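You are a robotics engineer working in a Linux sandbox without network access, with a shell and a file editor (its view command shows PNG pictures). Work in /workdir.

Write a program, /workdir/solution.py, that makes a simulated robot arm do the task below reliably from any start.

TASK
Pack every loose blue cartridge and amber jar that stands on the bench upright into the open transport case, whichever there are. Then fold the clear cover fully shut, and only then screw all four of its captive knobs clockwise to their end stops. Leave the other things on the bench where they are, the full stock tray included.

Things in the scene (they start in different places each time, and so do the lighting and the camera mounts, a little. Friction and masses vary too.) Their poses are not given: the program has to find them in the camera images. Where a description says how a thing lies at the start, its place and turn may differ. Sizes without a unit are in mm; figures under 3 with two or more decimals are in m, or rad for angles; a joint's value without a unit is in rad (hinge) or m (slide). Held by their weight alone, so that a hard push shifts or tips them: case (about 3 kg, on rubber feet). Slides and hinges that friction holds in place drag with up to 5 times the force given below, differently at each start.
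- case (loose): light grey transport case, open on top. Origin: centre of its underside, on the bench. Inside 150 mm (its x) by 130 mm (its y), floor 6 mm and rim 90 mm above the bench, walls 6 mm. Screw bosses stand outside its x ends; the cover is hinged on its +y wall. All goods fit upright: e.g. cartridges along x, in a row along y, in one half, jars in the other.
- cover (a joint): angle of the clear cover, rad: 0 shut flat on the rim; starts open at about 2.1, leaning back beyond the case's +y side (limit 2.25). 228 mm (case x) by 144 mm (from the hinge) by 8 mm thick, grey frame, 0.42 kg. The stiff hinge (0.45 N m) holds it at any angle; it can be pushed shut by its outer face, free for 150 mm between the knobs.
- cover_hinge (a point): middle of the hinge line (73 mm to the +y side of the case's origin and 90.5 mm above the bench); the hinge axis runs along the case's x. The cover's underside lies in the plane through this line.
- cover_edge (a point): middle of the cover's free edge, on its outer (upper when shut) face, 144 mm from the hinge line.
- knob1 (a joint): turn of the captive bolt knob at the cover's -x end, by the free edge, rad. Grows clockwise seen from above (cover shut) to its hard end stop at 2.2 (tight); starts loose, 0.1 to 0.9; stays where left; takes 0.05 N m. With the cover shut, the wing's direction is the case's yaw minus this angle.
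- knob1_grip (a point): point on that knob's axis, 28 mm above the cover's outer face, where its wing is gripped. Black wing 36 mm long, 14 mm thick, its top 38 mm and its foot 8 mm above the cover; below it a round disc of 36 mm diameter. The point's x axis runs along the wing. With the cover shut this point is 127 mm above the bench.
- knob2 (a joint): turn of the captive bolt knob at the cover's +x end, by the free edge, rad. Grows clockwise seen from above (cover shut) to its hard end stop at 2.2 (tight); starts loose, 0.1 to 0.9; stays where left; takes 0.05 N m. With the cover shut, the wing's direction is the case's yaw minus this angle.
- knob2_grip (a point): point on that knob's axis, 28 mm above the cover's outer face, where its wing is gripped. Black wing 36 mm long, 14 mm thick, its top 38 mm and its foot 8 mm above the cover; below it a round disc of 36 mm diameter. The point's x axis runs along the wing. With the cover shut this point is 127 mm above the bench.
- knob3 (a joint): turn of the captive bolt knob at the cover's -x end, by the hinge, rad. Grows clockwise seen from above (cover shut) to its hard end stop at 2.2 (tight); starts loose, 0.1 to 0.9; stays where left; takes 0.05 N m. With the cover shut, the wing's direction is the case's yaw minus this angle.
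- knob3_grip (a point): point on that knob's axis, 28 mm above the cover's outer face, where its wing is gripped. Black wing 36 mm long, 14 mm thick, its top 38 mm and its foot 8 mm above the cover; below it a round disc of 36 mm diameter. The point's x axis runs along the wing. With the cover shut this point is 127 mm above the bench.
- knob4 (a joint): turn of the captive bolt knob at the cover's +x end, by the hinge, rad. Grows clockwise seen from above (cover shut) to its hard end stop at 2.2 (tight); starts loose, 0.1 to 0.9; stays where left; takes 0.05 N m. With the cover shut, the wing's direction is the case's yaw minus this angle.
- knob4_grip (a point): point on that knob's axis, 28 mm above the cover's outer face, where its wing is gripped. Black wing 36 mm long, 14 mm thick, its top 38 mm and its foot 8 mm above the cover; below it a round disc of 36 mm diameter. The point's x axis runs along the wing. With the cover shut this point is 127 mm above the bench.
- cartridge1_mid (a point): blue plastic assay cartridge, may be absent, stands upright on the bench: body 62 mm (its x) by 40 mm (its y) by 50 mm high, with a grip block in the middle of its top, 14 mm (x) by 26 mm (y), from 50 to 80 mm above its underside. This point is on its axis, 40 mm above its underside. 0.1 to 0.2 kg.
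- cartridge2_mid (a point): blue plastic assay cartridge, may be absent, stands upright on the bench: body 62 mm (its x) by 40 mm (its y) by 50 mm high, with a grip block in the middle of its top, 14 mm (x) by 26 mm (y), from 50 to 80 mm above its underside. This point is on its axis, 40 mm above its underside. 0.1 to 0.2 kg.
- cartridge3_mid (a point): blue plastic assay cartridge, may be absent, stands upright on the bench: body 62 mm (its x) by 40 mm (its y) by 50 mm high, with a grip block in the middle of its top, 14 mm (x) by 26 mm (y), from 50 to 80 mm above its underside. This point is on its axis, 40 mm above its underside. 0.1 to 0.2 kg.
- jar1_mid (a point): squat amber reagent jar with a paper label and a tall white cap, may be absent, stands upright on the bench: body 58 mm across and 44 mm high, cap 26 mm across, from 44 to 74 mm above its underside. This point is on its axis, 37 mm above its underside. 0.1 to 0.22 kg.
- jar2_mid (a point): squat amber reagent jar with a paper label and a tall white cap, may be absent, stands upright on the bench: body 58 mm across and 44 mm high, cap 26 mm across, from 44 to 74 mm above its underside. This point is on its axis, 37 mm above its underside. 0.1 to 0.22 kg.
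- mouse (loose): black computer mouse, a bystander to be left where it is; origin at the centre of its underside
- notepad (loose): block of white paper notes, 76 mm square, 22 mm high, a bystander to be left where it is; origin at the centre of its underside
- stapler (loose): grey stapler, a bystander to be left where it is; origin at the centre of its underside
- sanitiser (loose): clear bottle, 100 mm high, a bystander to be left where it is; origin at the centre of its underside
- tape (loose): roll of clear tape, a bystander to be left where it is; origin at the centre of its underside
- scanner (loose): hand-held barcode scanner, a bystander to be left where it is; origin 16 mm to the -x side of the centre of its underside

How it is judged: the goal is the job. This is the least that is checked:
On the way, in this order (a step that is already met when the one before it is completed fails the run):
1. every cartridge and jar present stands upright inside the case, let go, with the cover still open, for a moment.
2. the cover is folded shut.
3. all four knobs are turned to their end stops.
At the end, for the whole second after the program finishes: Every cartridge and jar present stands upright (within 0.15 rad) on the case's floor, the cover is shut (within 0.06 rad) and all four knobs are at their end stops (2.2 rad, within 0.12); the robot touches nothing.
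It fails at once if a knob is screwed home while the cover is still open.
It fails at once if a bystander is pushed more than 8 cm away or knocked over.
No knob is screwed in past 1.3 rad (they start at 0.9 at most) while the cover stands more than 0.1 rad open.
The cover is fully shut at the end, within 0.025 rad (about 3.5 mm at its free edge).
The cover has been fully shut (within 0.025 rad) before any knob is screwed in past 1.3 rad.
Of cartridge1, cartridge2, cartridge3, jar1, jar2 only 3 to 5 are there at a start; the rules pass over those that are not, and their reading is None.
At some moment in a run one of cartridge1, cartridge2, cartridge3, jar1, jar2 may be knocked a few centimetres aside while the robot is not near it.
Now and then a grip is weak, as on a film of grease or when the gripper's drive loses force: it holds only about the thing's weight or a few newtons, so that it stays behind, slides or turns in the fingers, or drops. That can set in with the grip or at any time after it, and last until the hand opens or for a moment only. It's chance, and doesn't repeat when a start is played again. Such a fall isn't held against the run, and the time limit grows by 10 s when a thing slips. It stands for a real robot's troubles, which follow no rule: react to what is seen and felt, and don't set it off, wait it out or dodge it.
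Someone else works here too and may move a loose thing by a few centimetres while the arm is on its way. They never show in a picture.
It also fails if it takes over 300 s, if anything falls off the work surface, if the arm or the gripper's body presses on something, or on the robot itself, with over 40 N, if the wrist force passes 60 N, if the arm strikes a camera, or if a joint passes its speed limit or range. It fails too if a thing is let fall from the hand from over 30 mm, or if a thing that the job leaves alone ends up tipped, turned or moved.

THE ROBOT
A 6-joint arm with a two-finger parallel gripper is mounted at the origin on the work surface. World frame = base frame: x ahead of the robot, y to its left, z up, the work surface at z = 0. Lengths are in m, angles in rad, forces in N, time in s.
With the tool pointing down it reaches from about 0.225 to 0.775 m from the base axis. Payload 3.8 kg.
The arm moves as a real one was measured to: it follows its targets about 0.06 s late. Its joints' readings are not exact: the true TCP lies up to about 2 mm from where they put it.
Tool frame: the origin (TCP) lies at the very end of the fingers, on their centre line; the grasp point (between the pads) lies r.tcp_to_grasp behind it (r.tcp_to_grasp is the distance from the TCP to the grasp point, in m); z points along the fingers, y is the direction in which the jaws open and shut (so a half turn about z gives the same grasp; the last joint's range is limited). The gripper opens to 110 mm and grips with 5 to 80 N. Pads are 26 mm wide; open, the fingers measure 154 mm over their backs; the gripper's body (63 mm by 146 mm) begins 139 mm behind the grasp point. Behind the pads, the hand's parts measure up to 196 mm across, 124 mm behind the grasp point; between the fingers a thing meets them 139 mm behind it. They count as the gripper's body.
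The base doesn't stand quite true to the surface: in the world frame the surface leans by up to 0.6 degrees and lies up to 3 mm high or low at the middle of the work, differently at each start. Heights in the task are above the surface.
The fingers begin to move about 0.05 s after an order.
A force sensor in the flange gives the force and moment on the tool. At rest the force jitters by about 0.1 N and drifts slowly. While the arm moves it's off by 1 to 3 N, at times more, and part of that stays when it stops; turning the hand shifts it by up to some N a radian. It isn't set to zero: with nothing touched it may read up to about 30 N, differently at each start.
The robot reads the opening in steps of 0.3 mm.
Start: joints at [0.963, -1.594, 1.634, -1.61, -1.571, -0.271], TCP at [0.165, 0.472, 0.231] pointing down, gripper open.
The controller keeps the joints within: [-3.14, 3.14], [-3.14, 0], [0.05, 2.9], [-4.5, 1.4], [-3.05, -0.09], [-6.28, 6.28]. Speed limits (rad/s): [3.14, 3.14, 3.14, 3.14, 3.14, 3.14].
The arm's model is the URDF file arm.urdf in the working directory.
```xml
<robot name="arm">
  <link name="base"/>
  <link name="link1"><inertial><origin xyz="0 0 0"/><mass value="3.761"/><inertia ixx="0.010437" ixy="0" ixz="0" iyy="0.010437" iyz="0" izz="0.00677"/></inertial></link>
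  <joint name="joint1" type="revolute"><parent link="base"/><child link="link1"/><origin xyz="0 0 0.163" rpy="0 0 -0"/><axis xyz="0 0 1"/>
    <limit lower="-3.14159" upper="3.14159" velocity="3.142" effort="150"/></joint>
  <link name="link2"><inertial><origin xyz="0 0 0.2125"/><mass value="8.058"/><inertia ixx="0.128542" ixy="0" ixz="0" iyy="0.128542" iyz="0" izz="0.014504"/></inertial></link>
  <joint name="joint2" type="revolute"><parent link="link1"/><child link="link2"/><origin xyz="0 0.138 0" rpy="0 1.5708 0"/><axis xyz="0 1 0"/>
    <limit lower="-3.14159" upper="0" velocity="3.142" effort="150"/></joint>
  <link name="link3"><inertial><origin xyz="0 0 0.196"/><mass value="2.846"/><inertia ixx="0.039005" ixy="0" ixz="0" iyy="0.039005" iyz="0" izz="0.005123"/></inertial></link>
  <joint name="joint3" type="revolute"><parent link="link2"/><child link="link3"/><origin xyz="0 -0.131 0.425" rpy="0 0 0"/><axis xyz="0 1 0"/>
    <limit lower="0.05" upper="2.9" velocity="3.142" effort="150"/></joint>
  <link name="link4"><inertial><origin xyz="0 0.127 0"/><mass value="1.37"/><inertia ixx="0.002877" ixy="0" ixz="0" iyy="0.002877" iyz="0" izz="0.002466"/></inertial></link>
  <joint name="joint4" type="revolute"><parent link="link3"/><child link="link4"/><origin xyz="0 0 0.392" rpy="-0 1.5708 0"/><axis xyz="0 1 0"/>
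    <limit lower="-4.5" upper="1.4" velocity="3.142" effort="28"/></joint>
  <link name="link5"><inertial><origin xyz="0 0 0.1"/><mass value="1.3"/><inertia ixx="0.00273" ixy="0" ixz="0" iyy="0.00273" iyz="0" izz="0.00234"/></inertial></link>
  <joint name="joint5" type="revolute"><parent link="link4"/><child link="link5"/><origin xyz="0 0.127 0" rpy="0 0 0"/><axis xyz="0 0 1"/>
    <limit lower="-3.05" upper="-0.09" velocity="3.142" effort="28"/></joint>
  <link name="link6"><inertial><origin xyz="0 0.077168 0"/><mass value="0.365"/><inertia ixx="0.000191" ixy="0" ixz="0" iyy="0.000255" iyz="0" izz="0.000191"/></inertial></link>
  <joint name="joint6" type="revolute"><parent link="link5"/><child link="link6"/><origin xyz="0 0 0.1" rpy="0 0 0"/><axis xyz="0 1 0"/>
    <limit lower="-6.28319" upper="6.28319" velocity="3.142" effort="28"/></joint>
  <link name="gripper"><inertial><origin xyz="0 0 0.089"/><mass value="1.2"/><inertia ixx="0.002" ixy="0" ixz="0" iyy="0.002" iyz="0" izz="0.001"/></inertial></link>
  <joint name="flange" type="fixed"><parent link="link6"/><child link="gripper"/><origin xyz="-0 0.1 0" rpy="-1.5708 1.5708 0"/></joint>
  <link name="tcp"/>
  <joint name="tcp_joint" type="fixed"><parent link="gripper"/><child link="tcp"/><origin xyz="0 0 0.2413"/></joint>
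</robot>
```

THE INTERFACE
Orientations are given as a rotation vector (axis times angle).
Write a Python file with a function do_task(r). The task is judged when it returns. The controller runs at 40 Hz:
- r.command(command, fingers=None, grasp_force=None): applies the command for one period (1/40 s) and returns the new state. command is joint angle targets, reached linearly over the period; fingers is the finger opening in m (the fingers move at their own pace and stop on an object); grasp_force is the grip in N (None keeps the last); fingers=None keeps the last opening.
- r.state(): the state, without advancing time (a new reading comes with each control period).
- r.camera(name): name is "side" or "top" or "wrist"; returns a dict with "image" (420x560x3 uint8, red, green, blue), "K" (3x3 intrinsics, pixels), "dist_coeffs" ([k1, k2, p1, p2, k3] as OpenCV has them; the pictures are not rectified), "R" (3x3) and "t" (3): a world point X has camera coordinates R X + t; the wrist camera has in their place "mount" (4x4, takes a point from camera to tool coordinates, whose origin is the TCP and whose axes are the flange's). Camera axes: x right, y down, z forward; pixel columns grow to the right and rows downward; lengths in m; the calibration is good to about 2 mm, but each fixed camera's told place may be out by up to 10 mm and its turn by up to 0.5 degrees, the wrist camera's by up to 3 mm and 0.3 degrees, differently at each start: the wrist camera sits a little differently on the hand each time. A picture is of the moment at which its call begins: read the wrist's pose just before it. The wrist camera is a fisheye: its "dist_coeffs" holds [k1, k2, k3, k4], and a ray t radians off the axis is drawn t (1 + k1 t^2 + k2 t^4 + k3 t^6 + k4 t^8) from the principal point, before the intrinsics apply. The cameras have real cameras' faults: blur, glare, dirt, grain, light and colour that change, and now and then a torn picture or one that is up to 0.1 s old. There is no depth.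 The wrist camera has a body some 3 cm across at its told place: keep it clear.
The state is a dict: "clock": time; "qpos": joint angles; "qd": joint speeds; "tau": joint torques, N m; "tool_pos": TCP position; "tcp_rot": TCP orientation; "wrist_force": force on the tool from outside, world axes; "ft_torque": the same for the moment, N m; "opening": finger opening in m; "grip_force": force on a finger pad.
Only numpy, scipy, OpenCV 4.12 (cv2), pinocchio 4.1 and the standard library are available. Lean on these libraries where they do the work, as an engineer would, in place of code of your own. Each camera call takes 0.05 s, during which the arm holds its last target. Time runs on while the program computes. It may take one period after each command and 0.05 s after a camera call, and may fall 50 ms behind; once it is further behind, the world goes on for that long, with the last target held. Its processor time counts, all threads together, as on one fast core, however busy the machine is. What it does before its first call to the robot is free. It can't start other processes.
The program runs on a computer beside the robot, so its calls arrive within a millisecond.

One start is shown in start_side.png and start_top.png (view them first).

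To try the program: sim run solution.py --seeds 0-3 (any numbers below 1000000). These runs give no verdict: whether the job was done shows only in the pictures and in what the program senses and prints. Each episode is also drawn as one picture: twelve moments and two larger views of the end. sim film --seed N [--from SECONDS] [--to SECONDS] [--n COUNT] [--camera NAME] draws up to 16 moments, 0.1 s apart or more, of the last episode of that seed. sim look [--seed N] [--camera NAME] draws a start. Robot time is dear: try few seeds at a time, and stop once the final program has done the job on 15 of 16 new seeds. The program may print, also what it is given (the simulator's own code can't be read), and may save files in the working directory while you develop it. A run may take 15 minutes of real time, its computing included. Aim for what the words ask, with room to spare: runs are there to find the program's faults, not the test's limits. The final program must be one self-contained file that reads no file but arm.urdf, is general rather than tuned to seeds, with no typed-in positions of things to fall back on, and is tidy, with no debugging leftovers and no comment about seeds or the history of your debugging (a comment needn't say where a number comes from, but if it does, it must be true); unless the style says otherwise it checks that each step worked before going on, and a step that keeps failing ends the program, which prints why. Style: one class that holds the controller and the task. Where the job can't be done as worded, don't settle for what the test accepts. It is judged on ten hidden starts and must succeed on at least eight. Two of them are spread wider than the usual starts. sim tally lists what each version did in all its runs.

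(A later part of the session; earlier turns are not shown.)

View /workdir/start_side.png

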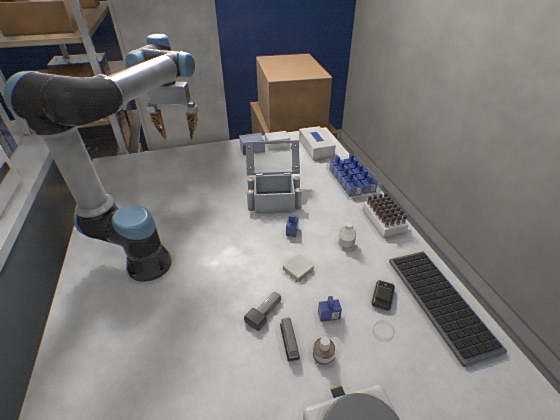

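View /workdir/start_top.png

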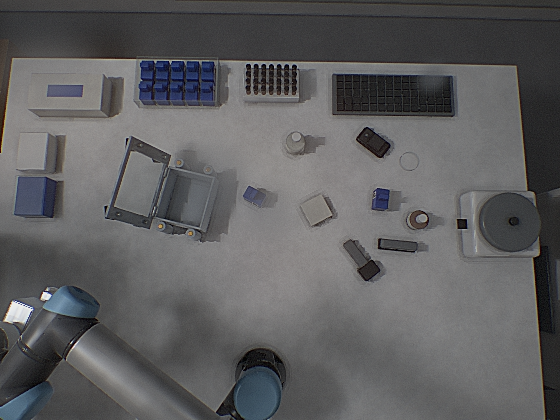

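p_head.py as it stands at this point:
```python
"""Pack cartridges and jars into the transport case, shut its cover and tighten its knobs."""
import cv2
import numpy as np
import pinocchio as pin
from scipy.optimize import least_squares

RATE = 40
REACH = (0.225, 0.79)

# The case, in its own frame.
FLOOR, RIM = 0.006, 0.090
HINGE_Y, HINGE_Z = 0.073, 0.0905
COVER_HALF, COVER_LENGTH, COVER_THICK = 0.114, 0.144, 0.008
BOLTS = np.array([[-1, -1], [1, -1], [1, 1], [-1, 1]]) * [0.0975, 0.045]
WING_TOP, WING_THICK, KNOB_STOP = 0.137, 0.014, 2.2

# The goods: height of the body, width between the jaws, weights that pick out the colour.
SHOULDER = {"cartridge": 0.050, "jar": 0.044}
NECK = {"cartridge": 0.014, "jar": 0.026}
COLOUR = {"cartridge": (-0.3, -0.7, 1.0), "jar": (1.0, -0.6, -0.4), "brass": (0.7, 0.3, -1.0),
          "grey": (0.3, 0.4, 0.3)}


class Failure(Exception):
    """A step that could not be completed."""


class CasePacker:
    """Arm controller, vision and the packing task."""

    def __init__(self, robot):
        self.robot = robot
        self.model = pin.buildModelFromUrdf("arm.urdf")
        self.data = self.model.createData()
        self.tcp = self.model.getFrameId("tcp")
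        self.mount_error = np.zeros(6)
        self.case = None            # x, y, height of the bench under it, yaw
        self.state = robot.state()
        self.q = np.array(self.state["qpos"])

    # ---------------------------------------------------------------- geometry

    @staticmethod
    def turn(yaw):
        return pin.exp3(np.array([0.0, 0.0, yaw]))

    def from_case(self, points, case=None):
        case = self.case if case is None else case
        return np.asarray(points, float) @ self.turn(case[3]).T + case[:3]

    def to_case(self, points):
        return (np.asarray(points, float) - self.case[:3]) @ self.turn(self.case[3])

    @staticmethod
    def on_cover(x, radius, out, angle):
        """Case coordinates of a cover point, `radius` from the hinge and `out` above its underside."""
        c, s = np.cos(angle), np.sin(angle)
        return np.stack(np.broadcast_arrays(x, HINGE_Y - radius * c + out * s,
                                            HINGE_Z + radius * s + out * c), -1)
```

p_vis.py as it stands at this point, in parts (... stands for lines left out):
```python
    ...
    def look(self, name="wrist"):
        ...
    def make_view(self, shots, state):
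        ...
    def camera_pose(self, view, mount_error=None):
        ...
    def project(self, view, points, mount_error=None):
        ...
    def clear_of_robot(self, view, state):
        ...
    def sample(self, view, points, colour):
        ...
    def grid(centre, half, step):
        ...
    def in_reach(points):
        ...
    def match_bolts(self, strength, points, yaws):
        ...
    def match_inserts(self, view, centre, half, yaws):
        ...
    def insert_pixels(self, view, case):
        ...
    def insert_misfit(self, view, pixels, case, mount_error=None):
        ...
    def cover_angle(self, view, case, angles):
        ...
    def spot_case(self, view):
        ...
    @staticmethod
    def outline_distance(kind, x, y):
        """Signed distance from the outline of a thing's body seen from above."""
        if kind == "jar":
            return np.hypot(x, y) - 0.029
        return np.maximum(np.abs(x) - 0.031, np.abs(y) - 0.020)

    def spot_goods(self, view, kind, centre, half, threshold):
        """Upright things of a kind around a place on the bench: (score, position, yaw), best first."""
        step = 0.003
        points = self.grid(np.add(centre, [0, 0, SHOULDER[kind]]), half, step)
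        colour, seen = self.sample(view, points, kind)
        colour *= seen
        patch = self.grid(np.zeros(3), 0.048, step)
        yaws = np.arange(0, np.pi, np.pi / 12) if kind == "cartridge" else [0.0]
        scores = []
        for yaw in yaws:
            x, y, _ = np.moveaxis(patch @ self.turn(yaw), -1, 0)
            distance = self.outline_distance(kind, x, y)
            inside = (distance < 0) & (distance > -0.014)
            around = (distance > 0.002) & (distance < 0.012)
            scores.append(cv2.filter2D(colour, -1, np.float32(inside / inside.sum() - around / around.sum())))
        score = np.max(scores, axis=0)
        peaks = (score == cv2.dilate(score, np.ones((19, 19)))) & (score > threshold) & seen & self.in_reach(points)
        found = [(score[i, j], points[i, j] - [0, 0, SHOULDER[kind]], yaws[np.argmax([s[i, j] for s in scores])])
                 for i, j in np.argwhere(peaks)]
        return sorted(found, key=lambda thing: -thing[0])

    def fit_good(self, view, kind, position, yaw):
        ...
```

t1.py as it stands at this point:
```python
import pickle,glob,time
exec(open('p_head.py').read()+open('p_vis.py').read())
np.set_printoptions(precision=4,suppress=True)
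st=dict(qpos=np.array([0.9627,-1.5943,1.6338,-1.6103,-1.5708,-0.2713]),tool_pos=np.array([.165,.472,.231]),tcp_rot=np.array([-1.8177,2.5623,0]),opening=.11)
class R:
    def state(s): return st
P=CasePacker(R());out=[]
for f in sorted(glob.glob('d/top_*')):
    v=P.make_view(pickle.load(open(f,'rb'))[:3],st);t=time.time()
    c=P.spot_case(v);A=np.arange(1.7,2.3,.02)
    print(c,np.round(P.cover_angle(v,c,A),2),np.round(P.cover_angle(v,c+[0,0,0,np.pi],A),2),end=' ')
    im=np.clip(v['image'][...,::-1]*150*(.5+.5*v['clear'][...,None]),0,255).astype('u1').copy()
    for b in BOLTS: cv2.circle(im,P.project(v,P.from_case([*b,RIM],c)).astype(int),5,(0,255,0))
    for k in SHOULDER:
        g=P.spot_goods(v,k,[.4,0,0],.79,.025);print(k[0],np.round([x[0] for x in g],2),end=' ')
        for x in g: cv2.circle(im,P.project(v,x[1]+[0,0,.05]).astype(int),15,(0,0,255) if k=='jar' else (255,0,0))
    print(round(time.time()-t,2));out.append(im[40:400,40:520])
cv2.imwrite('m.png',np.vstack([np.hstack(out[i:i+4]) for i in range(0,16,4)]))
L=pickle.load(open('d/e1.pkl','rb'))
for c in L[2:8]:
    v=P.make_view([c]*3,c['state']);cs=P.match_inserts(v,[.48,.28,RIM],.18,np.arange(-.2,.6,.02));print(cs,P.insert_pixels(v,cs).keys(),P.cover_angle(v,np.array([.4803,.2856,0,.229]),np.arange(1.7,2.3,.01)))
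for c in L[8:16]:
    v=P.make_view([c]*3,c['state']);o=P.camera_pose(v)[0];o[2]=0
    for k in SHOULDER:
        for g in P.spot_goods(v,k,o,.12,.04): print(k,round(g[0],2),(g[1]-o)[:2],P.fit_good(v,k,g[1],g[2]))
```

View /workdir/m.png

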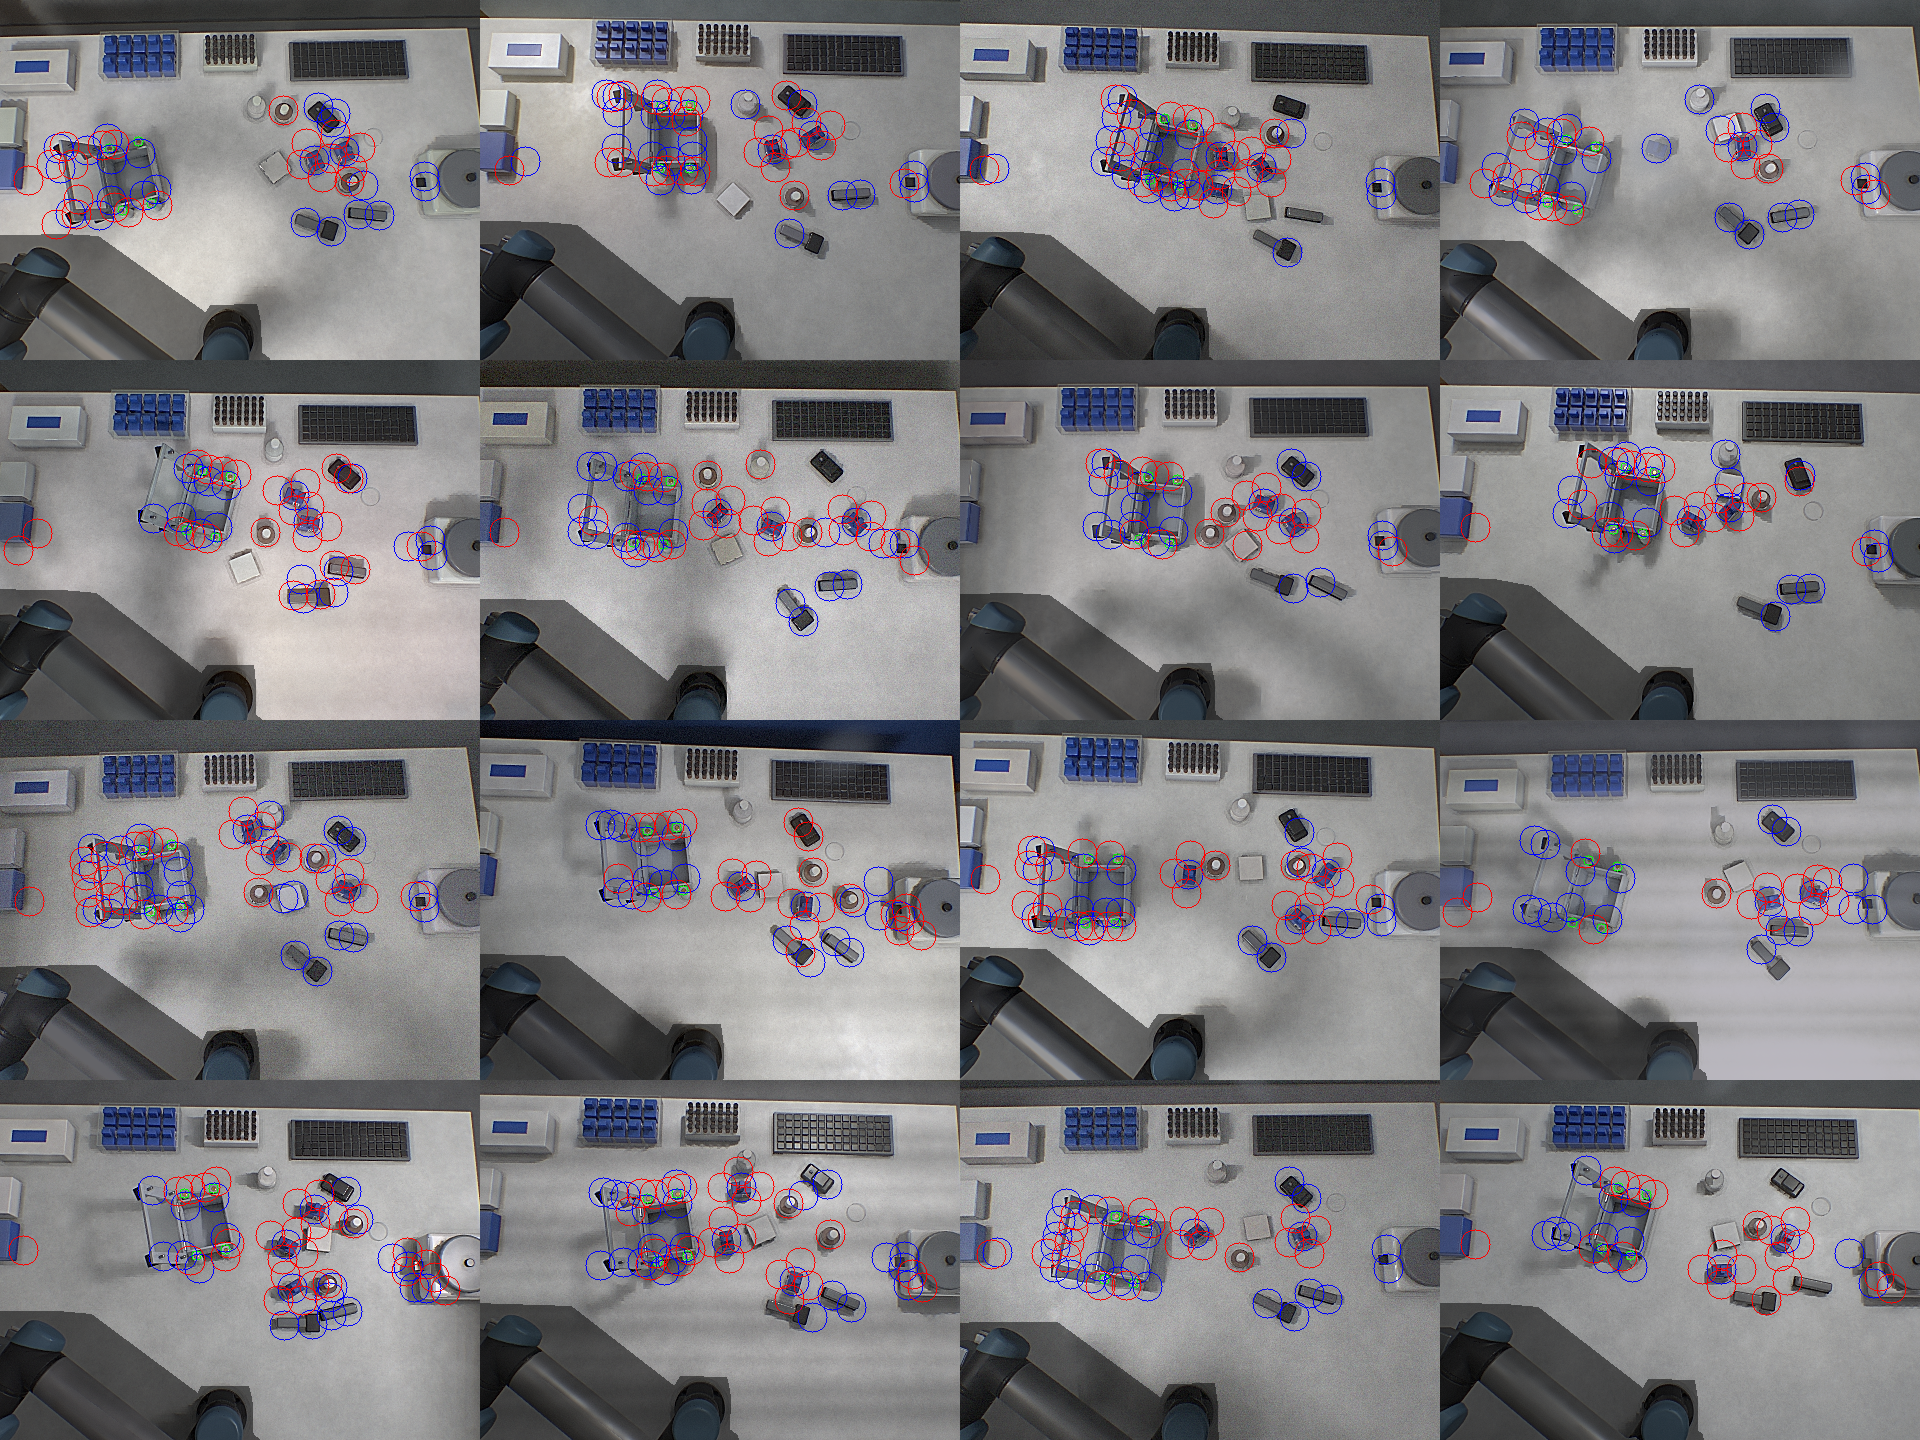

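```bash
cd /workdir; sed -i 's/        colour \*= seen/        colour = np.maximum(colour, 0) * seen/' p_vis.py; sed -i 's/\.79,\.025)/.79,.035)/; /^L=pickle/,$d' t1.py; sed -i 's/print(c,np.round.*$/pass/; s/np.round(\[x\[0\] for x in g\],2)/np.round([x[0] for x in g[:6]],3)/' t1.py; python3 t1.py
cat > p_mot.py <<'E'
    # ---------------------------------------------------------------- motion

    def rotation(self, pose):
        """A pose is x, y, z, yaw and the hand's tilts from straight down about its own x and y."""
        return self.turn(pose[3]) @ np.diag([1.0, -1.0, -1.0]) @ pin.exp3(np.array([pose[4], pose[5], 0.0]))

    def solve(self, pose, q):
        rot = self.rotation(pose)
        for _ in range(20):
            pin.framesForwardKinematics(self.model, self.data, q)
            frame = self.data.oMf[self.tcp]
            error = np.r_[pose[:3] - frame.translation, pin.log3(rot @ frame.rotation.T)]
            if np.abs(error).max() < 1e-6:
                return q
            jacobian = pin.computeFrameJacobian(self.model, self.data, q, self.tcp, pin.LOCAL_WORLD_ALIGNED)
            q = q + np.linalg.solve(jacobian, error)
        raise Failure(f"the arm cannot reach {pose[:3].round(3)}")

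    def step(self, pose):
        """Command a nearby pose within the joint speed limit, watching the load in the hand."""
        start, goal = self.q, self.solve(pose, self.q)
        if (goal < self.model.lowerPositionLimit).any() or (goal > self.model.upperPositionLimit).any():
            raise Failure(f"a joint would leave its range at {pose[:3].round(3)}")
        periods = int(np.abs(goal - start).max() * RATE / JOINT_SPEED) + 1
        for i in range(1, periods + 1):
            self.state = self.robot.command(start + (goal - start) * i / periods, self.fingers, self.grip)
        self.q, self.pose = goal, np.array(pose)
        if self.held and self.state["opening"] < NECK[self.held] - 0.005:
            self.held = None
            raise Retry("it slipped from the fingers")

    def hold(self, seconds):
        for _ in range(round(seconds * RATE)):
            self.step(self.pose)

    def move(self, position=None, yaw=None, tilt=(0.0, 0.0), z=None, speed=0.28):
        """Smooth straight move; what is not given stays, except that the hand points down."""
        start = self.pose
        goal = np.r_[start[:3] if position is None else position, start[3] if yaw is None else yaw, tilt]
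        goal[2] = goal[2] if z is None else z
        distance, angle = np.linalg.norm((goal - start)[:3]), np.linalg.norm((goal - start)[3:])
        seconds = max(distance / speed, np.sqrt(distance / 0.35), angle / 1.1, np.sqrt(angle / 1.5))
        count = int(seconds * RATE) + 1
        for u in np.arange(1, count + 1) / count:
            self.step(start + (goal - start) * u ** 3 * (10 - 15 * u + 6 * u * u))

    def nearest_yaw(self, yaw, period=2 * np.pi):
        """The equivalent yaw that needs the least turn and keeps the last joint well within range."""
        options = yaw + period * (np.round((self.pose[3] - yaw) / period) + np.arange(-2, 3))
        options = options[np.abs(self.q[5] + self.pose[3] - options) < 4.2]
        return options[np.abs(options - self.pose[3]).argmin()]

    def travel(self, position, yaw, speed=0.28):
        """Go to a pose above the bench, passing over the cover if it stands in the way."""
        line = self.to_case(np.linspace(self.pose[:3], position, 30))
        if self.cover_open and self.near_cover(line).any():
            self.move(z=max(self.pose[2], OVER_COVER + (0.06 if self.held else 0)))
            self.move(position, yaw, z=self.pose[2], speed=speed)
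        self.move(position, yaw, speed=speed)

    @staticmethod
    def near_cover(local):
        x, y, z = np.moveaxis(local, -1, 0)
        return (np.abs(x) < 0.18) & (y > 0.055) & (y < 0.26) & (z < OVER_COVER - 0.01)

    def set_fingers(self, opening, grip=GRIP):
        """Move the fingers and wait until they stop; returns the opening they reach."""
        self.fingers, self.grip = opening, grip
        self.hold(0.1)
        for _ in range(25):
            before = self.state["opening"]
            self.hold(0.1)
            if abs(self.state["opening"] - before) < 0.0002:
                break
        return self.state["opening"]

    def tare(self):
        self.hold(0.15)
        readings = []
        for _ in range(3):
            self.step(self.pose)
            readings.append(np.r_[self.state["wrist_force"], self.state["ft_torque"]])
        self.bias = np.mean(readings, axis=0)

    def force(self):
        return self.state["wrist_force"] - self.bias[:3]

    def probe(self, goal, speed, limit):
        """Go straight to a place unless something resists by `limit` newtons; True if it did."""
        start = self.pose
        way = np.asarray(goal) - start[:3]
        length = np.linalg.norm(way)
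        done, pace = 0.0, 0.0
        while done < length:
            pace = min(speed, pace + 0.4 / RATE, np.sqrt(0.8 * (length - done)) + 0.005)
            done = min(length, done + pace / RATE)
            self.step(start + np.r_[way * done / length, 0, 0, 0])
            if -self.force() @ way / length > limit:
                reached = (self.state["tool_pos"] - start[:3]) @ way / length
                self.step(start + np.r_[way * reached / length, 0, 0, 0])
                return True
        return False

    def lower(self, z, speed, limit=7.0):
        return self.probe([*self.pose[:2], z], speed, limit)

E
cat > p_task.py <<'E'
    # ---------------------------------------------------------------- measuring the case

    def see_inserts(self):
        """A wrist view and the inserts in it, searched for anew if the case has been moved."""
        view = self.look()
        pixels = self.insert_pixels(view, self.case)
        if len(pixels) < 3:
            case = self.match_inserts(view, self.from_case([0, 0, RIM]), 0.19,
                                      self.case[3] + np.arange(-0.5, 0.5, 0.025))
            case[2] = self.case[2]
            pixels = max(pixels, self.insert_pixels(view, case), key=len)
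        return view, pixels

    def update_case(self):
        """Measure the open case's place and yaw from where the hand is; False if that fails."""
        view, pixels = self.see_inserts()
        if len(pixels) < 3:
            return False
        case = lambda p: np.array([p[0], p[1], self.case[2], p[2]])
        fit = least_squares(lambda p: self.insert_misfit(view, pixels, case(p)), self.case[[0, 1, 3]],
                            loss="soft_l1", f_scale=0.3)
        if np.abs(fit.fun).max() > 1.5:
            return False
        self.case = case(fit.x)
        return True

    def locate_case(self):
        """Measure the open case from above it, trying other viewpoints if need be."""
        for y, z in ((0.03, 0.16), (0.04, 0.22), (0.0, OVER_COVER)):
            self.travel(self.from_case([0, y, z]), self.packing_yaw())
            if self.update_case():
                return
        raise Failure("the case's brass inserts cannot be seen")

    def calibrate(self):
        """Fit the wrist camera's mounting error and the case's pose to views from all round."""
        self.fingers = 0.0
        self.move(z=OVER_COVER)
        self.move([*self.case[:2], OVER_COVER], self.nearest_yaw(self.case[3] - np.pi / 2))
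        for _ in range(3):
            if not self.update_case():
                self.move(yaw=self.nearest_yaw(self.pose[3] - np.pi / 2))
                continue
            first_yaw, sights = self.nearest_yaw(self.case[3] - np.pi / 2), [self.see_inserts()]
            for quarter in range(3):
                self.move(self.from_case([0, 0, 0.15]), first_yaw - quarter * np.pi / 2)
                sights.append(self.see_inserts())
            sights = [sight for sight in sights if len(sight[1]) >= 2]

            def misfit(p):
                errors = [self.insert_misfit(view, pixels, p[:4], p[4:]) / 0.2 for view, pixels in sights]
                return np.concatenate(errors + [[p[2] / 0.003], p[4:7] / 0.002, p[7:] / 0.003])

            fit = least_squares(misfit, np.r_[self.case, np.zeros(6)], loss="soft_l1", x_scale=0.002)
            if len(sights) >= 3 and np.percentile(np.abs(fit.fun), 90) < 3.5:
                self.case, self.mount_error = fit.x[:4], fit.x[4:]
                break
            self.move(z=OVER_COVER)
        else:
            raise Failure("the views of the case do not agree")
        self.case = max((self.case, self.case + [0, 0, 0, np.pi]),
                        key=lambda c: sum(self.cover_angle(view, c, OPEN_ANGLES)[1] for view, _ in sights))

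        self.move(self.from_case([0, 0, FLOOR + 0.014]), self.nearest_yaw(self.case[3] + np.pi / 2, np.pi))
        self.tare()
        if not self.lower(self.case[2] + FLOOR - 0.010, 0.012, 4.0):
            raise Failure("the case's floor was not felt")
        self.case[2] = self.pose[2] - FLOOR
        self.move(z=self.case[2] + HOVER)
        fit = least_squares(lambda p: misfit(np.insert(p, 2, self.case[2])), np.delete(fit.x, 2),
                            loss="soft_l1", x_scale=0.002)
        self.mount_error = fit.x[3:]

    # ---------------------------------------------------------------- packing

    def packing_yaw(self):
        """Jaws along the case's x, wrist camera on the side away from the cover."""
        return self.nearest_yaw(self.case[3] + np.pi / 2)

    def goods_in_view(self, view, centre, half):
        """Leads (kind, position, yaw) to the goods that seem to stand outside the case."""
        leads = []
        for kind in SHOULDER:
            for _, position, yaw in self.spot_goods(view, kind, [*centre[:2], self.case[2]], half)[:6]:
                x, y, _ = np.abs(self.to_case(position))
                if x > 0.085 or y > 0.075:
                    leads.append((kind, position, yaw))
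        return leads

    def hover_camera(self, position, yaw):
        """Put the wrist camera straight above a place, with the hand clear of the cover."""
        position = np.array([*position[:2], self.case[2] + HOVER])
        options = sorted((self.nearest_yaw(yaw + k * np.pi / 2) for k in range(4)),
                         key=lambda option: abs(np.sin(option - yaw)) * 2 + abs(option - self.pose[3]))
        for option in options:
            place = position - self.rotation([0, 0, 0, option, 0, 0]) @ [*self.lens, 0]
            if self.in_reach(place) and not self.near_cover(self.to_case(place)):
                break
        self.travel(place, option)

    def grasp_yaw(self, kind, position, yaw):
        if kind == "cartridge":
            return yaw + np.pi / 2
        x, y, _ = np.abs(self.to_case(position))
        beside_case = 0.085 < x < 0.17 and y < 0.1
        return self.case[3] + (0 if beside_case else np.pi / 2)

    def examine(self, kind, position, yaw):
        """Position and yaw of the upright thing at or near a lead, from close up; None if there is none."""
        self.fingers = NECK[kind] + 0.02
        for _ in range(4):
            self.hover_camera(position, self.grasp_yaw(kind, position, yaw))
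            view = self.look()
            below = np.array([*self.camera_pose(view)[0][:2], self.case[2]])
            spots = self.spot_goods(view, kind, below, 0.13)
            if not spots:
                return None
            _, position, yaw = min(spots, key=lambda s: np.linalg.norm(s[1] - below) - 0.3 * s[0])
            position[2] += FLOOR * self.in_case(position)
            position, yaw, share = self.fit_good(view, kind, position, yaw)
            if np.linalg.norm((position - below)[:2]) < 0.015:
                return (position, yaw) if share > 0.65 else None
        return None

    def in_case(self, position):
        x, y, _ = np.abs(self.to_case(position))
        return x < 0.075 and y < 0.065

    def pick(self, kind, position, yaw):
        """Grip a thing by its neck and lift it to carrying height."""
        grasp = position + [0, 0, SHOULDER[kind] + GRASP_GAP]
        self.travel([*position[:2], self.case[2] + HOVER], self.nearest_yaw(self.grasp_yaw(kind, position, yaw), np.pi))
        spots = self.spot_goods(self.look(), kind, position, 0.09)
        if not any(np.linalg.norm(spot[1] - position) < 0.009 for spot in spots):
            raise Retry("it has been moved")
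        self.tare()
        if self.lower(grasp[2], 0.06) and self.pose[2] > grasp[2] + 0.004:
            raise Retry("the fingers met something on the way down")
        if abs(self.set_fingers(0.0) - NECK[kind]) > 0.003:
            raise Retry("the fingers did not close on its neck")
        self.held = kind
        self.move(z=grasp[2] + 0.015)
        self.move(z=self.case[2] + CARRY + SHOULDER[kind] + GRASP_GAP)

    def place(self, kind):
        """Lower the held thing into its slot and let go of it on the case's floor."""
        x, entry, final = SLOTS[kind][len(self.packed[kind])]
        hang = SHOULDER[kind] + GRASP_GAP
        above = lambda y, height: self.from_case([x, y, height + hang])
        self.travel(above(entry, CARRY), self.packing_yaw())
        for _ in range(3):
            if not self.update_case():
                self.locate_case()
            shift = np.linalg.norm(above(entry, CARRY) - self.pose[:3])
            self.move(above(entry, CARRY), self.packing_yaw())
            if shift < 0.008:
                break
        for nudge in (0.0, 0.003, -0.003, 0.006, -0.006):
            self.move(above(entry + nudge, max(self.to_case(self.pose[:3])[2] - hang, 0)))
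            self.tare()
            if not self.probe(above(entry + nudge, FLOOR + 0.007), 0.05, 7.0):
                break
            if self.to_case(self.pose[:3])[2] - hang < FLOOR + 0.025:
                self.move(z=self.pose[2] + 0.004)
                break
            self.move(z=self.pose[2] + 0.008)
        else:
            raise Failure(f"the {kind} does not go into its slot")
        if final != entry:
            self.tare()
            self.probe([*above(final, 0)[:2], self.pose[2]], 0.02, 3.5)
        self.tare()
        if not self.lower(above(final, FLOOR - 0.012)[2], 0.012, 4.5):
            raise Retry("the case's floor was not felt")
        self.held = None
        self.set_fingers(NECK[kind] + 0.012)
        self.packed[kind].append(self.to_case(self.pose[:3])[:2])
        self.move(z=self.case[2] + HOVER)

    def pack(self, leads):
        while leads:
            lead = min(leads, key=lambda lead: np.linalg.norm(lead[1] - self.case[:3]))
            leads = [other for other in leads if other is not lead]
            kind = lead[0]
            found = self.examine(*lead)
            if found is None:
                print("nothing at", lead)
                continue
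            try:
                self.pick(kind, *found)
                self.place(kind)
            except Retry as reason:
                print(f"{self.state['clock']:.1f} s: {kind}: {reason}")
                self.set_fingers(NECK[kind] + 0.02)
                self.move(z=max(self.pose[2], self.case[2] + HOVER))
                leads.append((kind, np.r_[self.pose[:2], self.case[2]], found[1]))

    def run(self):
        view = self.look("top")
        self.case = self.spot_case(view)
        leads = self.goods_in_view(view, [0.4, 0.0], REACH[1])
        self.calibrate()
        self.pack(leads)
        self.shut_cover()
E
cat > p_cov.py <<'E'

    # ---------------------------------------------------------------- the cover

    def cover_pose(self, radius, angle, yaw):
        """The hand in line with the cover, pointing at the hinge from `radius` away."""
        position = self.from_case(self.on_cover(0.0, radius, COVER_THICK / 2, angle))
        return np.r_[position, yaw, (angle - np.pi / 2) * np.sign(np.cos(yaw - self.case[3])) * -1, 0.0]

    def shut_cover(self):
        self.fingers = 0.0
        yaw = self.nearest_yaw(self.case[3], np.pi)
        self.travel(self.from_case([0, 0.03, 0.16]), yaw)
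        self.update_case()
        self.travel(self.from_case([0, 0.11, OVER_COVER]), yaw)
        angle, sc = self.cover_angle(self.look(), self.case, OPEN_ANGLES)
        print('cover', angle, sc)
        self.fingers = 0.05
        pose = self.cover_pose(COVER_LENGTH + 0.03, angle, yaw)
        self.move(pose[:3], yaw, pose[4:])
        self.tare()
        radius = COVER_LENGTH - 0.022
        if self.probe(self.cover_pose(radius, angle, yaw)[:3], 0.05, 7.0):
            raise Failure("cover hit")
        print('open', self.set_fingers(0.0, 30), self.force())
        rot0 = self.rotation(self.pose)
        count = int(4 * RATE)
        for i in range(1, count + 1):
            u = i / count
            a = angle + (0.8 - angle) * u * u * (3 - 2 * u)
            rot = self.rotation(self.pose)
            f = rot.T @ self.state['wrist_force'] - rot0.T @ self.bias[:3]
            if i % 10 == 0: print(round(a, 2), f.round(1), self.state['opening'], round(radius, 4))
            radius += np.clip(-f[2] * 0.0005, -0.01, 0.01) / RATE
            self.step(self.cover_pose(radius, a, yaw))
        self.set_fingers(0.025)
        self.hold(.2)
        print('after', self.rotation(self.pose).T @ self.state['wrist_force'] - rot0.T @ self.bias[:3])
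        pose = self.cover_pose(COVER_LENGTH + 0.025, a, yaw)
        self.move(pose[:3], yaw, pose[4:])
        self.fingers = 0.0
        self.move(z=self.pose[2] + 0.04)
        tip = lambda a: self.from_case(self.on_cover(0.0, 0.125, COVER_THICK, a))
        self.move(tip(a + 0.25))
        self.tare()
        a += 0.25
        i = 0
        while a > -0.06:
            a -= (0.35 if a > 0.12 else 0.06) / RATE
            self.step(np.r_[tip(a), self.pose[3:]])
            i += 1
            if i % 8 == 0 or a < .04: print(round(a, 3), self.force().round(1), self.to_case(self.state['tool_pos']).round(4))
            if np.linalg.norm(self.force()) > 32: break
        self.move(z=0.17)
        self.cover_open = False
        self.look()
        self.move(self.from_case([0, 0.08, 0.17]), self.packing_yaw())
        self.look()
        self.move(self.from_case([0, 0.08, 0.25]), self.packing_yaw())
        self.look()
        self.move(self.from_case([0.097, 0.035, 0.15]), self.packing_yaw())
        self.look()
E
cat > p_tail.py <<'E'


def do_task(r):
    try:
        CasePacker(r).run()
    except Failure as reason:
        print(f"Stopped: {reason}")
E
python3 - <<'E'
s=open('p_head.py').read()
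s=s.replace('''RATE = 40
''','''RATE = 40
JOINT_SPEED = 2.4
GRIP = 30.0
''')
s=s.replace('''

class Failure''','''LEAST_CONTRAST = {"cartridge": 0.085, "jar": 0.05}
# Slots in the order of filling: case x, the y at which a thing is lowered, the y at which it is left.
SLOTS = {"cartridge": [(-0.037, -0.032, -0.0435), (-0.037, 0.032, 0.0435), (-0.037, 0.0, 0.0)],
         "jar": [(0.034, -0.026, -0.0335), (0.034, 0.030, 0.030)]}

# Heights above the bench.
HOVER = 0.125           # fingertips, over everything but the cover
OVER_COVER = 0.265      # fingertips, over the open cover
CARRY = 0.120           # underside of a carried thing
GRASP_GAP = 0.007       # from the fingertips down to a gripped thing's body
OPEN_ANGLES = np.arange(1.65, 2.3, 0.01)


class Retry(Exception):
    """A mishap after which the step is tried again."""


class Failure''')
s=s.replace('''        self.q = np.array(self.state["qpos"])
''','''        self.q = np.array(self.state["qpos"])
        rot = pin.exp3(np.array(self.state["tcp_rot"]))
        self.pose = np.r_[self.state["tool_pos"], np.arctan2(rot[1, 0], rot[0, 0]), 0.0, 0.0]
        self.home = self.pose
        self.fingers, self.grip = self.state["opening"], GRIP
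        self.bias = np.zeros(6)
        self.lens = robot.camera("wrist")["mount"][:2, 3]
        self.held = None
        self.packed = {kind: [] for kind in SHOULDER}
        self.cover_open = True
''')
open('p_head.py','w').write(s)
s=open('p_vis.py').read()
s=s.replace("half, threshold):","half):").replace("(score > threshold) & seen & self.in_reach(points)","(score > LEAST_CONTRAST[kind])\n        peaks &= seen & self.in_reach(points)")
s=s.replace("""        colour = np.maximum(colour, 0) * seen
""","""        colour = np.maximum(colour, 0) * seen
        local = self.to_case(points)
        for x, y in self.packed[kind]:
            colour *= self.outline_distance(kind, local[..., 0] - x, local[..., 1] - y) > 0.003
""")
open('p_vis.py','w').write(s)
E
cat > dev_tail.py <<'E'
import pickle,time,traceback
np.set_printoptions(precision=4,suppress=True,linewidth=160)
class Dev(CasePacker):
    views=[];trace=[]
    def make_view(s,shots,state):
        s.views.append(dict(shots=shots,state=state,case=None if s.case is None else s.case.copy(),me=s.mount_error.copy(),held=s.held,packed={k:list(v) for k,v in s.packed.items()},cover_open=s.cover_open));return super().make_view(shots,state)
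    def step(s,p):
        try: super().step(p)
        finally: s.trace.append((s.state,p,s.held,s.bias))
def wrap(n):
    f=getattr(CasePacker,n)
    def g(s,*a,**k):
        r=f(s,*a,**k)
        if n=='probe':
            if r: print('  %.1f contact'%s.state['clock'],s.to_case(s.pose[:3]),s.force().round(1))
        elif n=='fit_good': print('  %.1f fit'%s.state['clock'],a[1],r[0],round(r[1],3),round(r[2],2))
        elif n=='set_fingers':
            if a[0]==0: print('  %.1f fingers %.4f'%(s.state['clock'],r),s.force().round(1))
        else: print('%.1f'%s.state['clock'],n,r,s.case,s.mount_error if n=='calibrate' else '')
        return r
    setattr(Dev,n,g)
for n in ['probe','fit_good','set_fingers','calibrate','update_case']: wrap(n)
def do_task(r):
    d=Dev(r)
    try: d.run()
    except Exception: print(traceback.format_exc()[-900:])
    n='d/run_%d.pkl'%(time.time_ns()//1000%10**10);print(n,d.packed);pickle.dump((d.views,d.trace),open(n,'wb'))
E
cat > mk.sh <<'E'
cat p_head.py p_mot.py p_vis.py p_task.py p_cov.py p_tail.py > solution.py; cat solution.py dev_tail.py > dev.py
E
sh mk.sh; time sim run dev.py --seeds 6
```

```text
c [0.354 0.349 0.059 0.045] j [0.12  0.116] 0.26
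c [0.33  0.328 0.037 0.036 0.036] j [0.092 0.053 0.048 0.038 0.037 0.036] 0.24
c [0.325 0.317 0.314 0.05  0.041] j [0.103] 0.21
c [0.403 0.127 0.048 0.038 0.037 0.036] j [0.093 0.037] 0.22
c [0.344 0.321] j [0.114 0.062 0.04  0.038] 0.22
c [0.376 0.337 0.329 0.039 0.038 0.037] j [0.133 0.129] 0.22
c [0.336 0.331 0.052 0.039] j [0.09 0.09] 0.21
c [0.336 0.334] j [0.084] 0.22
c [0.351 0.34  0.325 0.059 0.053 0.045] j [0.108 0.102] 0.22
c [0.327 0.301 0.046 0.045 0.043 0.039] j [0.118 0.115] 0.21
c [0.384 0.362 0.357 0.072 0.052 0.039] j [0.122 0.113] 0.22
c [0.406 0.361 0.044] j [0.111] 0.22
c [0.381 0.373 0.355 0.043 0.041 0.038] j [0.141 0.136] 0.22
c [0.316 0.293 0.29  0.039] j [0.097 0.078] 0.22
c [0.304 0.289 0.046 0.043] j [0.089 0.037 0.036] 0.22
c [0.339 0.287] j [0.067] 0.22
seed 6: stopped at 97.10 s: the program stopped with an error, or used up its computing time (97.1 s, 0.33 s of it while the program computed)
  peaks (forces smoothed over 0.04 s; joint_speed as a share of its limit): {'wrist_N': 34.15, 'joint_speed': 0.68}; upsets: ['cartridge1 knocked at 21.8 s']
  printed:
    Traceback (most recent call last):
      File "/workdir/dev.py", line 709, in do_task
        n='d/run_%d.pkl'%(time.time_ns()//1000%10**10);print(n,d.packed);pickle.dump((d.views,d.trace),open(n,'wb'))
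                                                                         ~~~~~~~~~~~^^^^^^^^^^^^^^^^^^^^^^^^^^^^^^^^
    OSError: [Errno 27] File too large
    3.1 update_case True [ 0.5481  0.1515  0.     -0.0556] 
      10.6 contact [0.     0.     0.0049] [-1.9 -0.1  8. ]
    11.2 calibrate None [ 0.5494  0.1521  0.0016 -0.0567] [ 0.0012 -0.0007  0.0021  0.0014 -0.0024 -0.0001]
      12.1 fit cartridge [ 0.554  -0.0415  0.0016] 2.361 0.98
      14.9 fingers 0.0118 [-0.5  0.1  0.4]
    16.6 update_case True [ 0.549   0.1522  0.0016 -0.0594] 
      20.9 contact [-0.037  -0.0435  0.0638] [ 0.3 -1.7  7.4]
      22.7 fit jar [ 0.6773 -0.0081  0.0016] -0.0 0.94
      25.6 fingers 0.0231 [ 0.5 -0.  -1.1]
    27.3 update_case False [ 0.549   0.1522  0.0016 -0.0594] 
    28.2 update_case True [ 0.5493  0.1523  0.0016 -0.0579] 
    29.0 update_case False [ 0.5493  0.1523  0.0016 -0.0579] 
    29.9 update_case True [ 0.5493  0.1523  0.0016 -0.0582] 
    30.7 update_case False [ 0.5493  0.1523  0.0016 -0.0582] 
    31.6 update_case True [ 0.5493  0.1522  0.0016 -0.0576] 
      36.1 contact [ 0.034  -0.0335  0.0578] [-3.  -0.4 11.5]
      38.9 fit cartridge [ 0.5267 -0.1489  0.0016] 1.153 1.0
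      39.8 fit cartridge [ 0.527  -0.1481  0.0016] 1.153 0.98
      42.6 fingers 0.0118 [ 0.1 -0.4 -1. ]
    45.2 update_case True [ 0.5493  0.1523  0.0016 -0.0587] 
      49.5 contact [-0.037   0.0435  0.0639] [-0.1  1.8  9. ]
      52.2 fit jar [ 0.4958 -0.322   0.0016] -0.0 0.9
      55.1 fingers 0.0231 [ 0.5 -1.2 -0.8]
    57.9 update_case True [ 0.5494  0.1521  0.0016 -0.0584] 
      61.5 contact [0.034  0.03   0.0572] [-3.9 -0.1 12.3]
      64.8 fit cartridge [ 0.5286 -0.4706  0.0016] 0.772 1.0
      67.6 fingers 0.0118 [ 0.7  0.6 -1.3]
    70.8 update_case True [ 0.5492  0.1524  0.0016 -0.06  ] 
      74.3 contact [-0.037   0.      0.0641] [0.4 1.1 6.3]
    76.8 update_case False [ 0.5492  0.1524  0.0016 -0.06  ] 
    cover 2.2200000000000006 0.41225502
      81.0 fingers 0.0059 [-1.  -2.3  2.2]
    open 0.00592 [-0.9648 -2.2982  2.1565]
    2.2 [ 1.2 -4.9  0.7] 0.00592 0.122
    2.16 [ 2.2 -7.6  0.3] 0.006215999999999999 0.122
    2.09 [ 1.5 -7.5  1.2] 0.006215999999999999 0.1219
    2.0 [ 1.6 -8.   0.6] 0.006215999999999999 0.1218
    1.89 [ 1.7 -8.2  1.2] 0.006215999999999999 0.1216
    1.77 [ 0.7 -8.8  1.6] 0.006215999999999999 0.1214
    1.64 [ -0.4 -10.6   1.4] 0.00592 0.1212
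    1.51 [-1.1 -9.2  2. ] 0.00592 0.121
    1.38 [-2.2 -9.1  1.5] 0.00592 0.1208
    1.25 [-3.4 -9.7  0.9] 0.00592 0.1207
    1.13 [-6.  -8.9  0.3] 0.00592 0.1205
    1.02 [-7.4 -8.8  0.6] 0.00592 0.1205
    0.93 [-8.8 -9.2  0.4] 0.00592 0.1204
    0.86 [-9.7 -9.1  0.5] 0.00592 0.1204
    0.82 [-9.9 -9.1  1.1] 0.00592 0.1204
    0.8 [-10.5  -8.7   0.3] 0.00592 0.1203
    after [ 0.1813 -3.678   8.0742]
    0.98 [0.5 0.3 0.6] [-0.      0.0121  0.1999]
    0.91 [-0.5  0.6  0.3] [0.     0.0046 0.1954]
    0.84 [-0.5  0.3  0.4] [ 0.     -0.0026  0.1904]
    0.77 [-0.8  3.2  4.3] [ 0.0001 -0.0091  0.185 ]
    0.7 [-1.   3.3  4. ] [ 0.     -0.0154  0.1791]
    0.63 [-1.3  3.7  3.6] [ 0.     -0.0213  0.1727]
    0.56 [-2.1  3.1  3.4] [-0.     -0.0268  0.1658]
    0.49 [-2.   2.5  3.5] [-0.     -0.0318  0.1586]
    0.42 [-2.1  3.1  3.3] [-0.0001 -0.0363  0.1511]
    0.35 [-1.5  2.6  3.1] [-0.0001 -0.0403  0.1432]
    0.28 [-2.   2.9  3.9] [-0.0001 -0.0437  0.1351]
    0.21 [-2.3  3.1  3.9] [-0.0001 -0.0466  0.1268]
    0.14 [-2.4  2.4  3.2] [-0.0001 -0.0488  0.1184]
    0.106 [-1.9  2.3  3.5] [-0.0001 -0.0501  0.1122]
    0.094 [-1.7  2.2  3.3] [-0.0001 -0.0503  0.1108]
    0.082 [-2.3  2.2  3.8] [-0.0001 -0.0506  0.1093]
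    0.07 [-1.7  2.1  3.7] [-0.     -0.0508  0.1079]
    0.058 [-2.1  2.3  3.9] [-0.0001 -0.051   0.1063]
    0.046 [-2.   1.6  4. ] [-0.     -0.0512  0.1049]
    0.039 [-2.1  1.9  3.8] [-0.     -0.0513  0.1039]
    0.037 [-2.1  2.2  3.8] [-0.0001 -0.0513  0.1037]
    0.036 [-2.4  2.2  3.8] [-0.     -0.0513  0.1036]
    0.034 [-1.9  2.3  3.8] [-0.0001 -0.0513  0.1034]
    0.033 [-2.   2.3  3.8] [-0.0001 -0.0514  0.1032]
    0.031 [-1.9  2.1  4. ] [-0.0001 -0.0514  0.103 ]
    0.03 [-2.2  1.9  4.3] [-0.0001 -0.0514  0.1028]
    0.028 [-2.2  2.   4.5] [-0.     -0.0514  0.1026]
    0.027 [-2.2  2.2  3.9] [-0.     -0.0514  0.1024]
    0.025 [-2.4  2.1  4.1] [-0.     -0.0515  0.1022]
    0.024 [-2.3  2.1  4.2] [-0.0001 -0.0515  0.1021]
    0.022 [-2.2  2.   4.1] [-0.0001 -0.0515  0.1019]
    0.021 [-2.4  1.8  4.1] [-0.     -0.0515  0.1017]
    0.019 [-2.2  1.9  3.9] [-0.     -0.0515  0.1015]
    0.018 [-2.4  2.1  3.4] [-0.0001 -0.0515  0.1013]
    0.016 [-2.2  2.   3.6] [-0.0001 -0.0515  0.1011]
    0.015 [-1.8  1.6  3.8] [-0.     -0.0516  0.1009]
    0.013 [-2.1  1.5  3.5] [-0.     -0.0516  0.1007]
    0.012 [-1.8  1.4  3.7] [-0.     -0.0516  0.1006]
    0.01 [-1.8  1.6  3.6] [-0.     -0.0516  0.1004]
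    0.009 [-2.   1.7  3.5] [-0.     -0.0516  0.1002]
    0.007 [-2.1  1.5  3.5] [-0.     -0.0516  0.1   ]
    0.006 [-2.   1.6  3.8] [-0.     -0.0517  0.0998]
    0.004 [-2.   1.5  4. ] [-0.     -0.0517  0.0996]
    0.003 [-2.   1.3  3.4] [-0.0001 -0.0517  0.0994]
    0.001 [-2.   1.7  3.7] [-0.     -0.0517  0.0993]
    -0.0 [-1.7  1.7  3.8] [-0.     -0.0517  0.0991]
    -0.002 [-1.9  1.8  3.8] [-0.     -0.0517  0.0989]
    -0.003 [-1.6  1.7  3.7] [-0.     -0.0517  0.0987]
    -0.005 [-2.   1.9  4.3] [-0.     -0.0518  0.0985]
    -0.006 [-2.4  1.6  6.4] [-0.     -0.0518  0.0983]
    -0.008 [-3.1  2.1  8.1] [ 0.     -0.0518  0.0982]
    -0.009 [-3.7  2.2  9.4] [ 0.     -0.0518  0.0981]
    -0.011 [-4.3  1.9 10.7] [ 0.0001 -0.0518  0.098 ]
    -0.012 [-4.9  2.3 12.3] [ 0.0001 -0.0518  0.0979]
    -0.014 [-5.5  2.1 13.5] [ 0.0001 -0.0518  0.0978]
    -0.015 [-5.9  2.2 15.4] [ 0.0002 -0.0518  0.0977]
    -0.017 [-6.6  2.3 16.7] [ 0.0002 -0.0518  0.0977]
    -0.018 [-7.   1.9 18.6] [ 0.0002 -0.0518  0.0976]
    -0.02 [-7.8  2.  20.2] [ 0.0003 -0.0518  0.0975]
    -0.021 [-8.5  2.1 21.7] [ 0.0003 -0.0518  0.0974]
    -0.023 [-9.4  2.2 23.4] [ 0.0003 -0.0518  0.0973]
    -0.024 [-10.    2.4  25. ] [ 0.0003 -0.0518  0.0972]
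    -0.026 [-10.5   2.7  26.6] [ 0.0004 -0.0518  0.0971]
    -0.027 [-11.3   2.4  27.9] [ 0.0004 -0.0518  0.097 ]
    -0.029 [-11.7   2.5  29.4] [ 0.0004 -0.0518  0.0969]
    -0.03 [-12.6   2.4  31.1] [ 0.0004 -0.0518  0.0969]
    d/run_9893491656.pkl {'cartridge': [array([-0.037 , -0.0435]), array([-0.037 ,  0.0435]), array([-0.037,  0.   ])], 'jar': [array([ 0.034 , -0.0335]), array([0.034, 0.03 ])]}
seed 6 drawn, picture: /workdir/pics/film_19_6.png
1 run

real	1m57.786s
user	0m0.020s
sys	0m0.008s
```

View /workdir/pics/film_19_6.png

```bash
cd /workdir; ls -la d/run*
```

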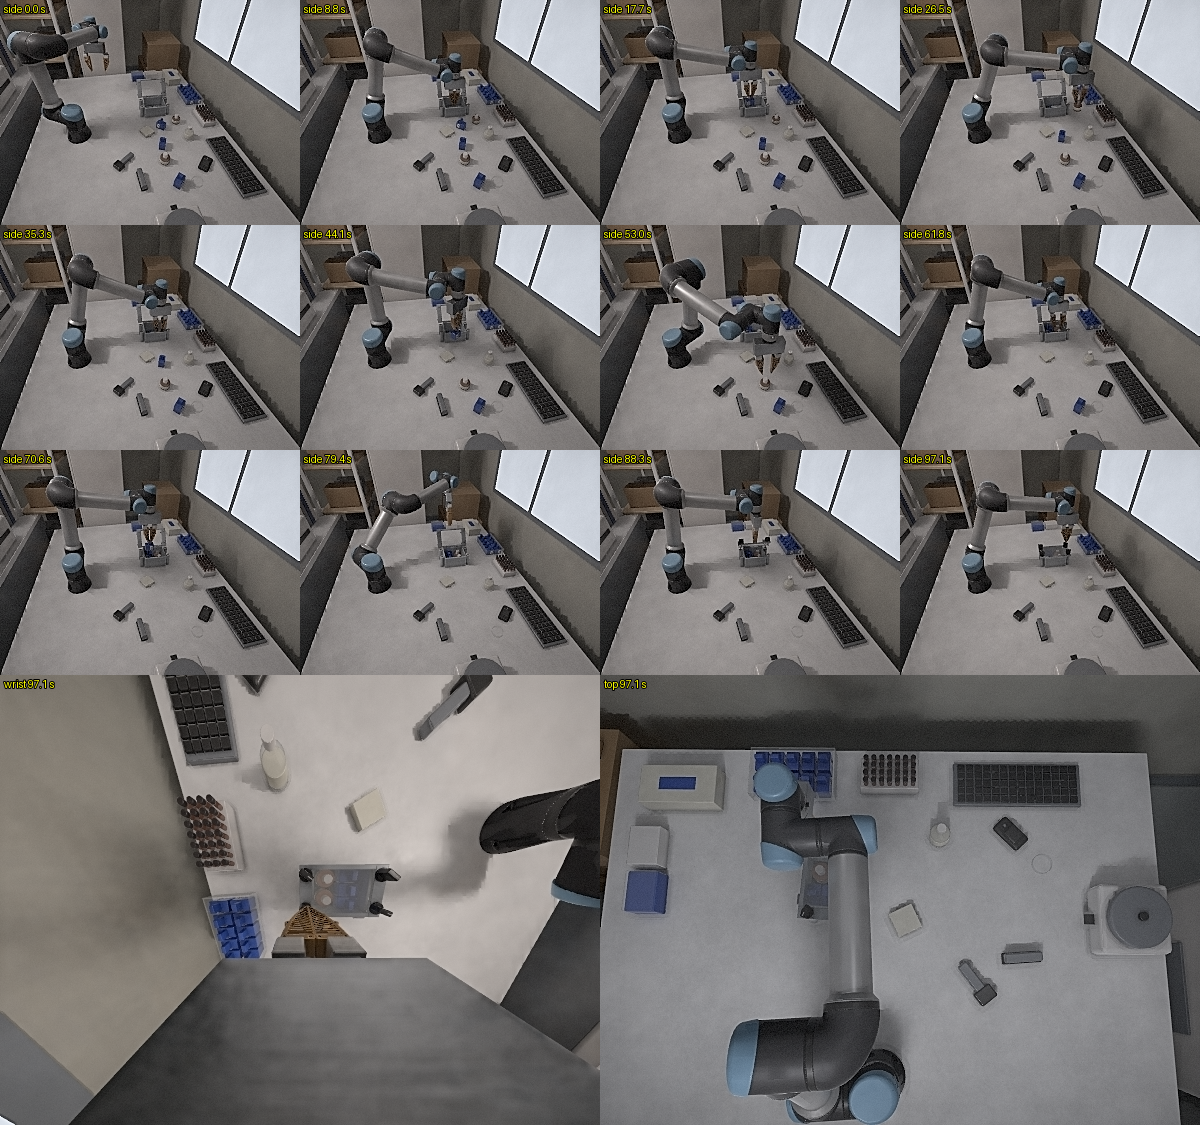

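```text
-rw-r--r-- 1 agent agent 67108864 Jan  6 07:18 d/run_9893491656.pkl
```

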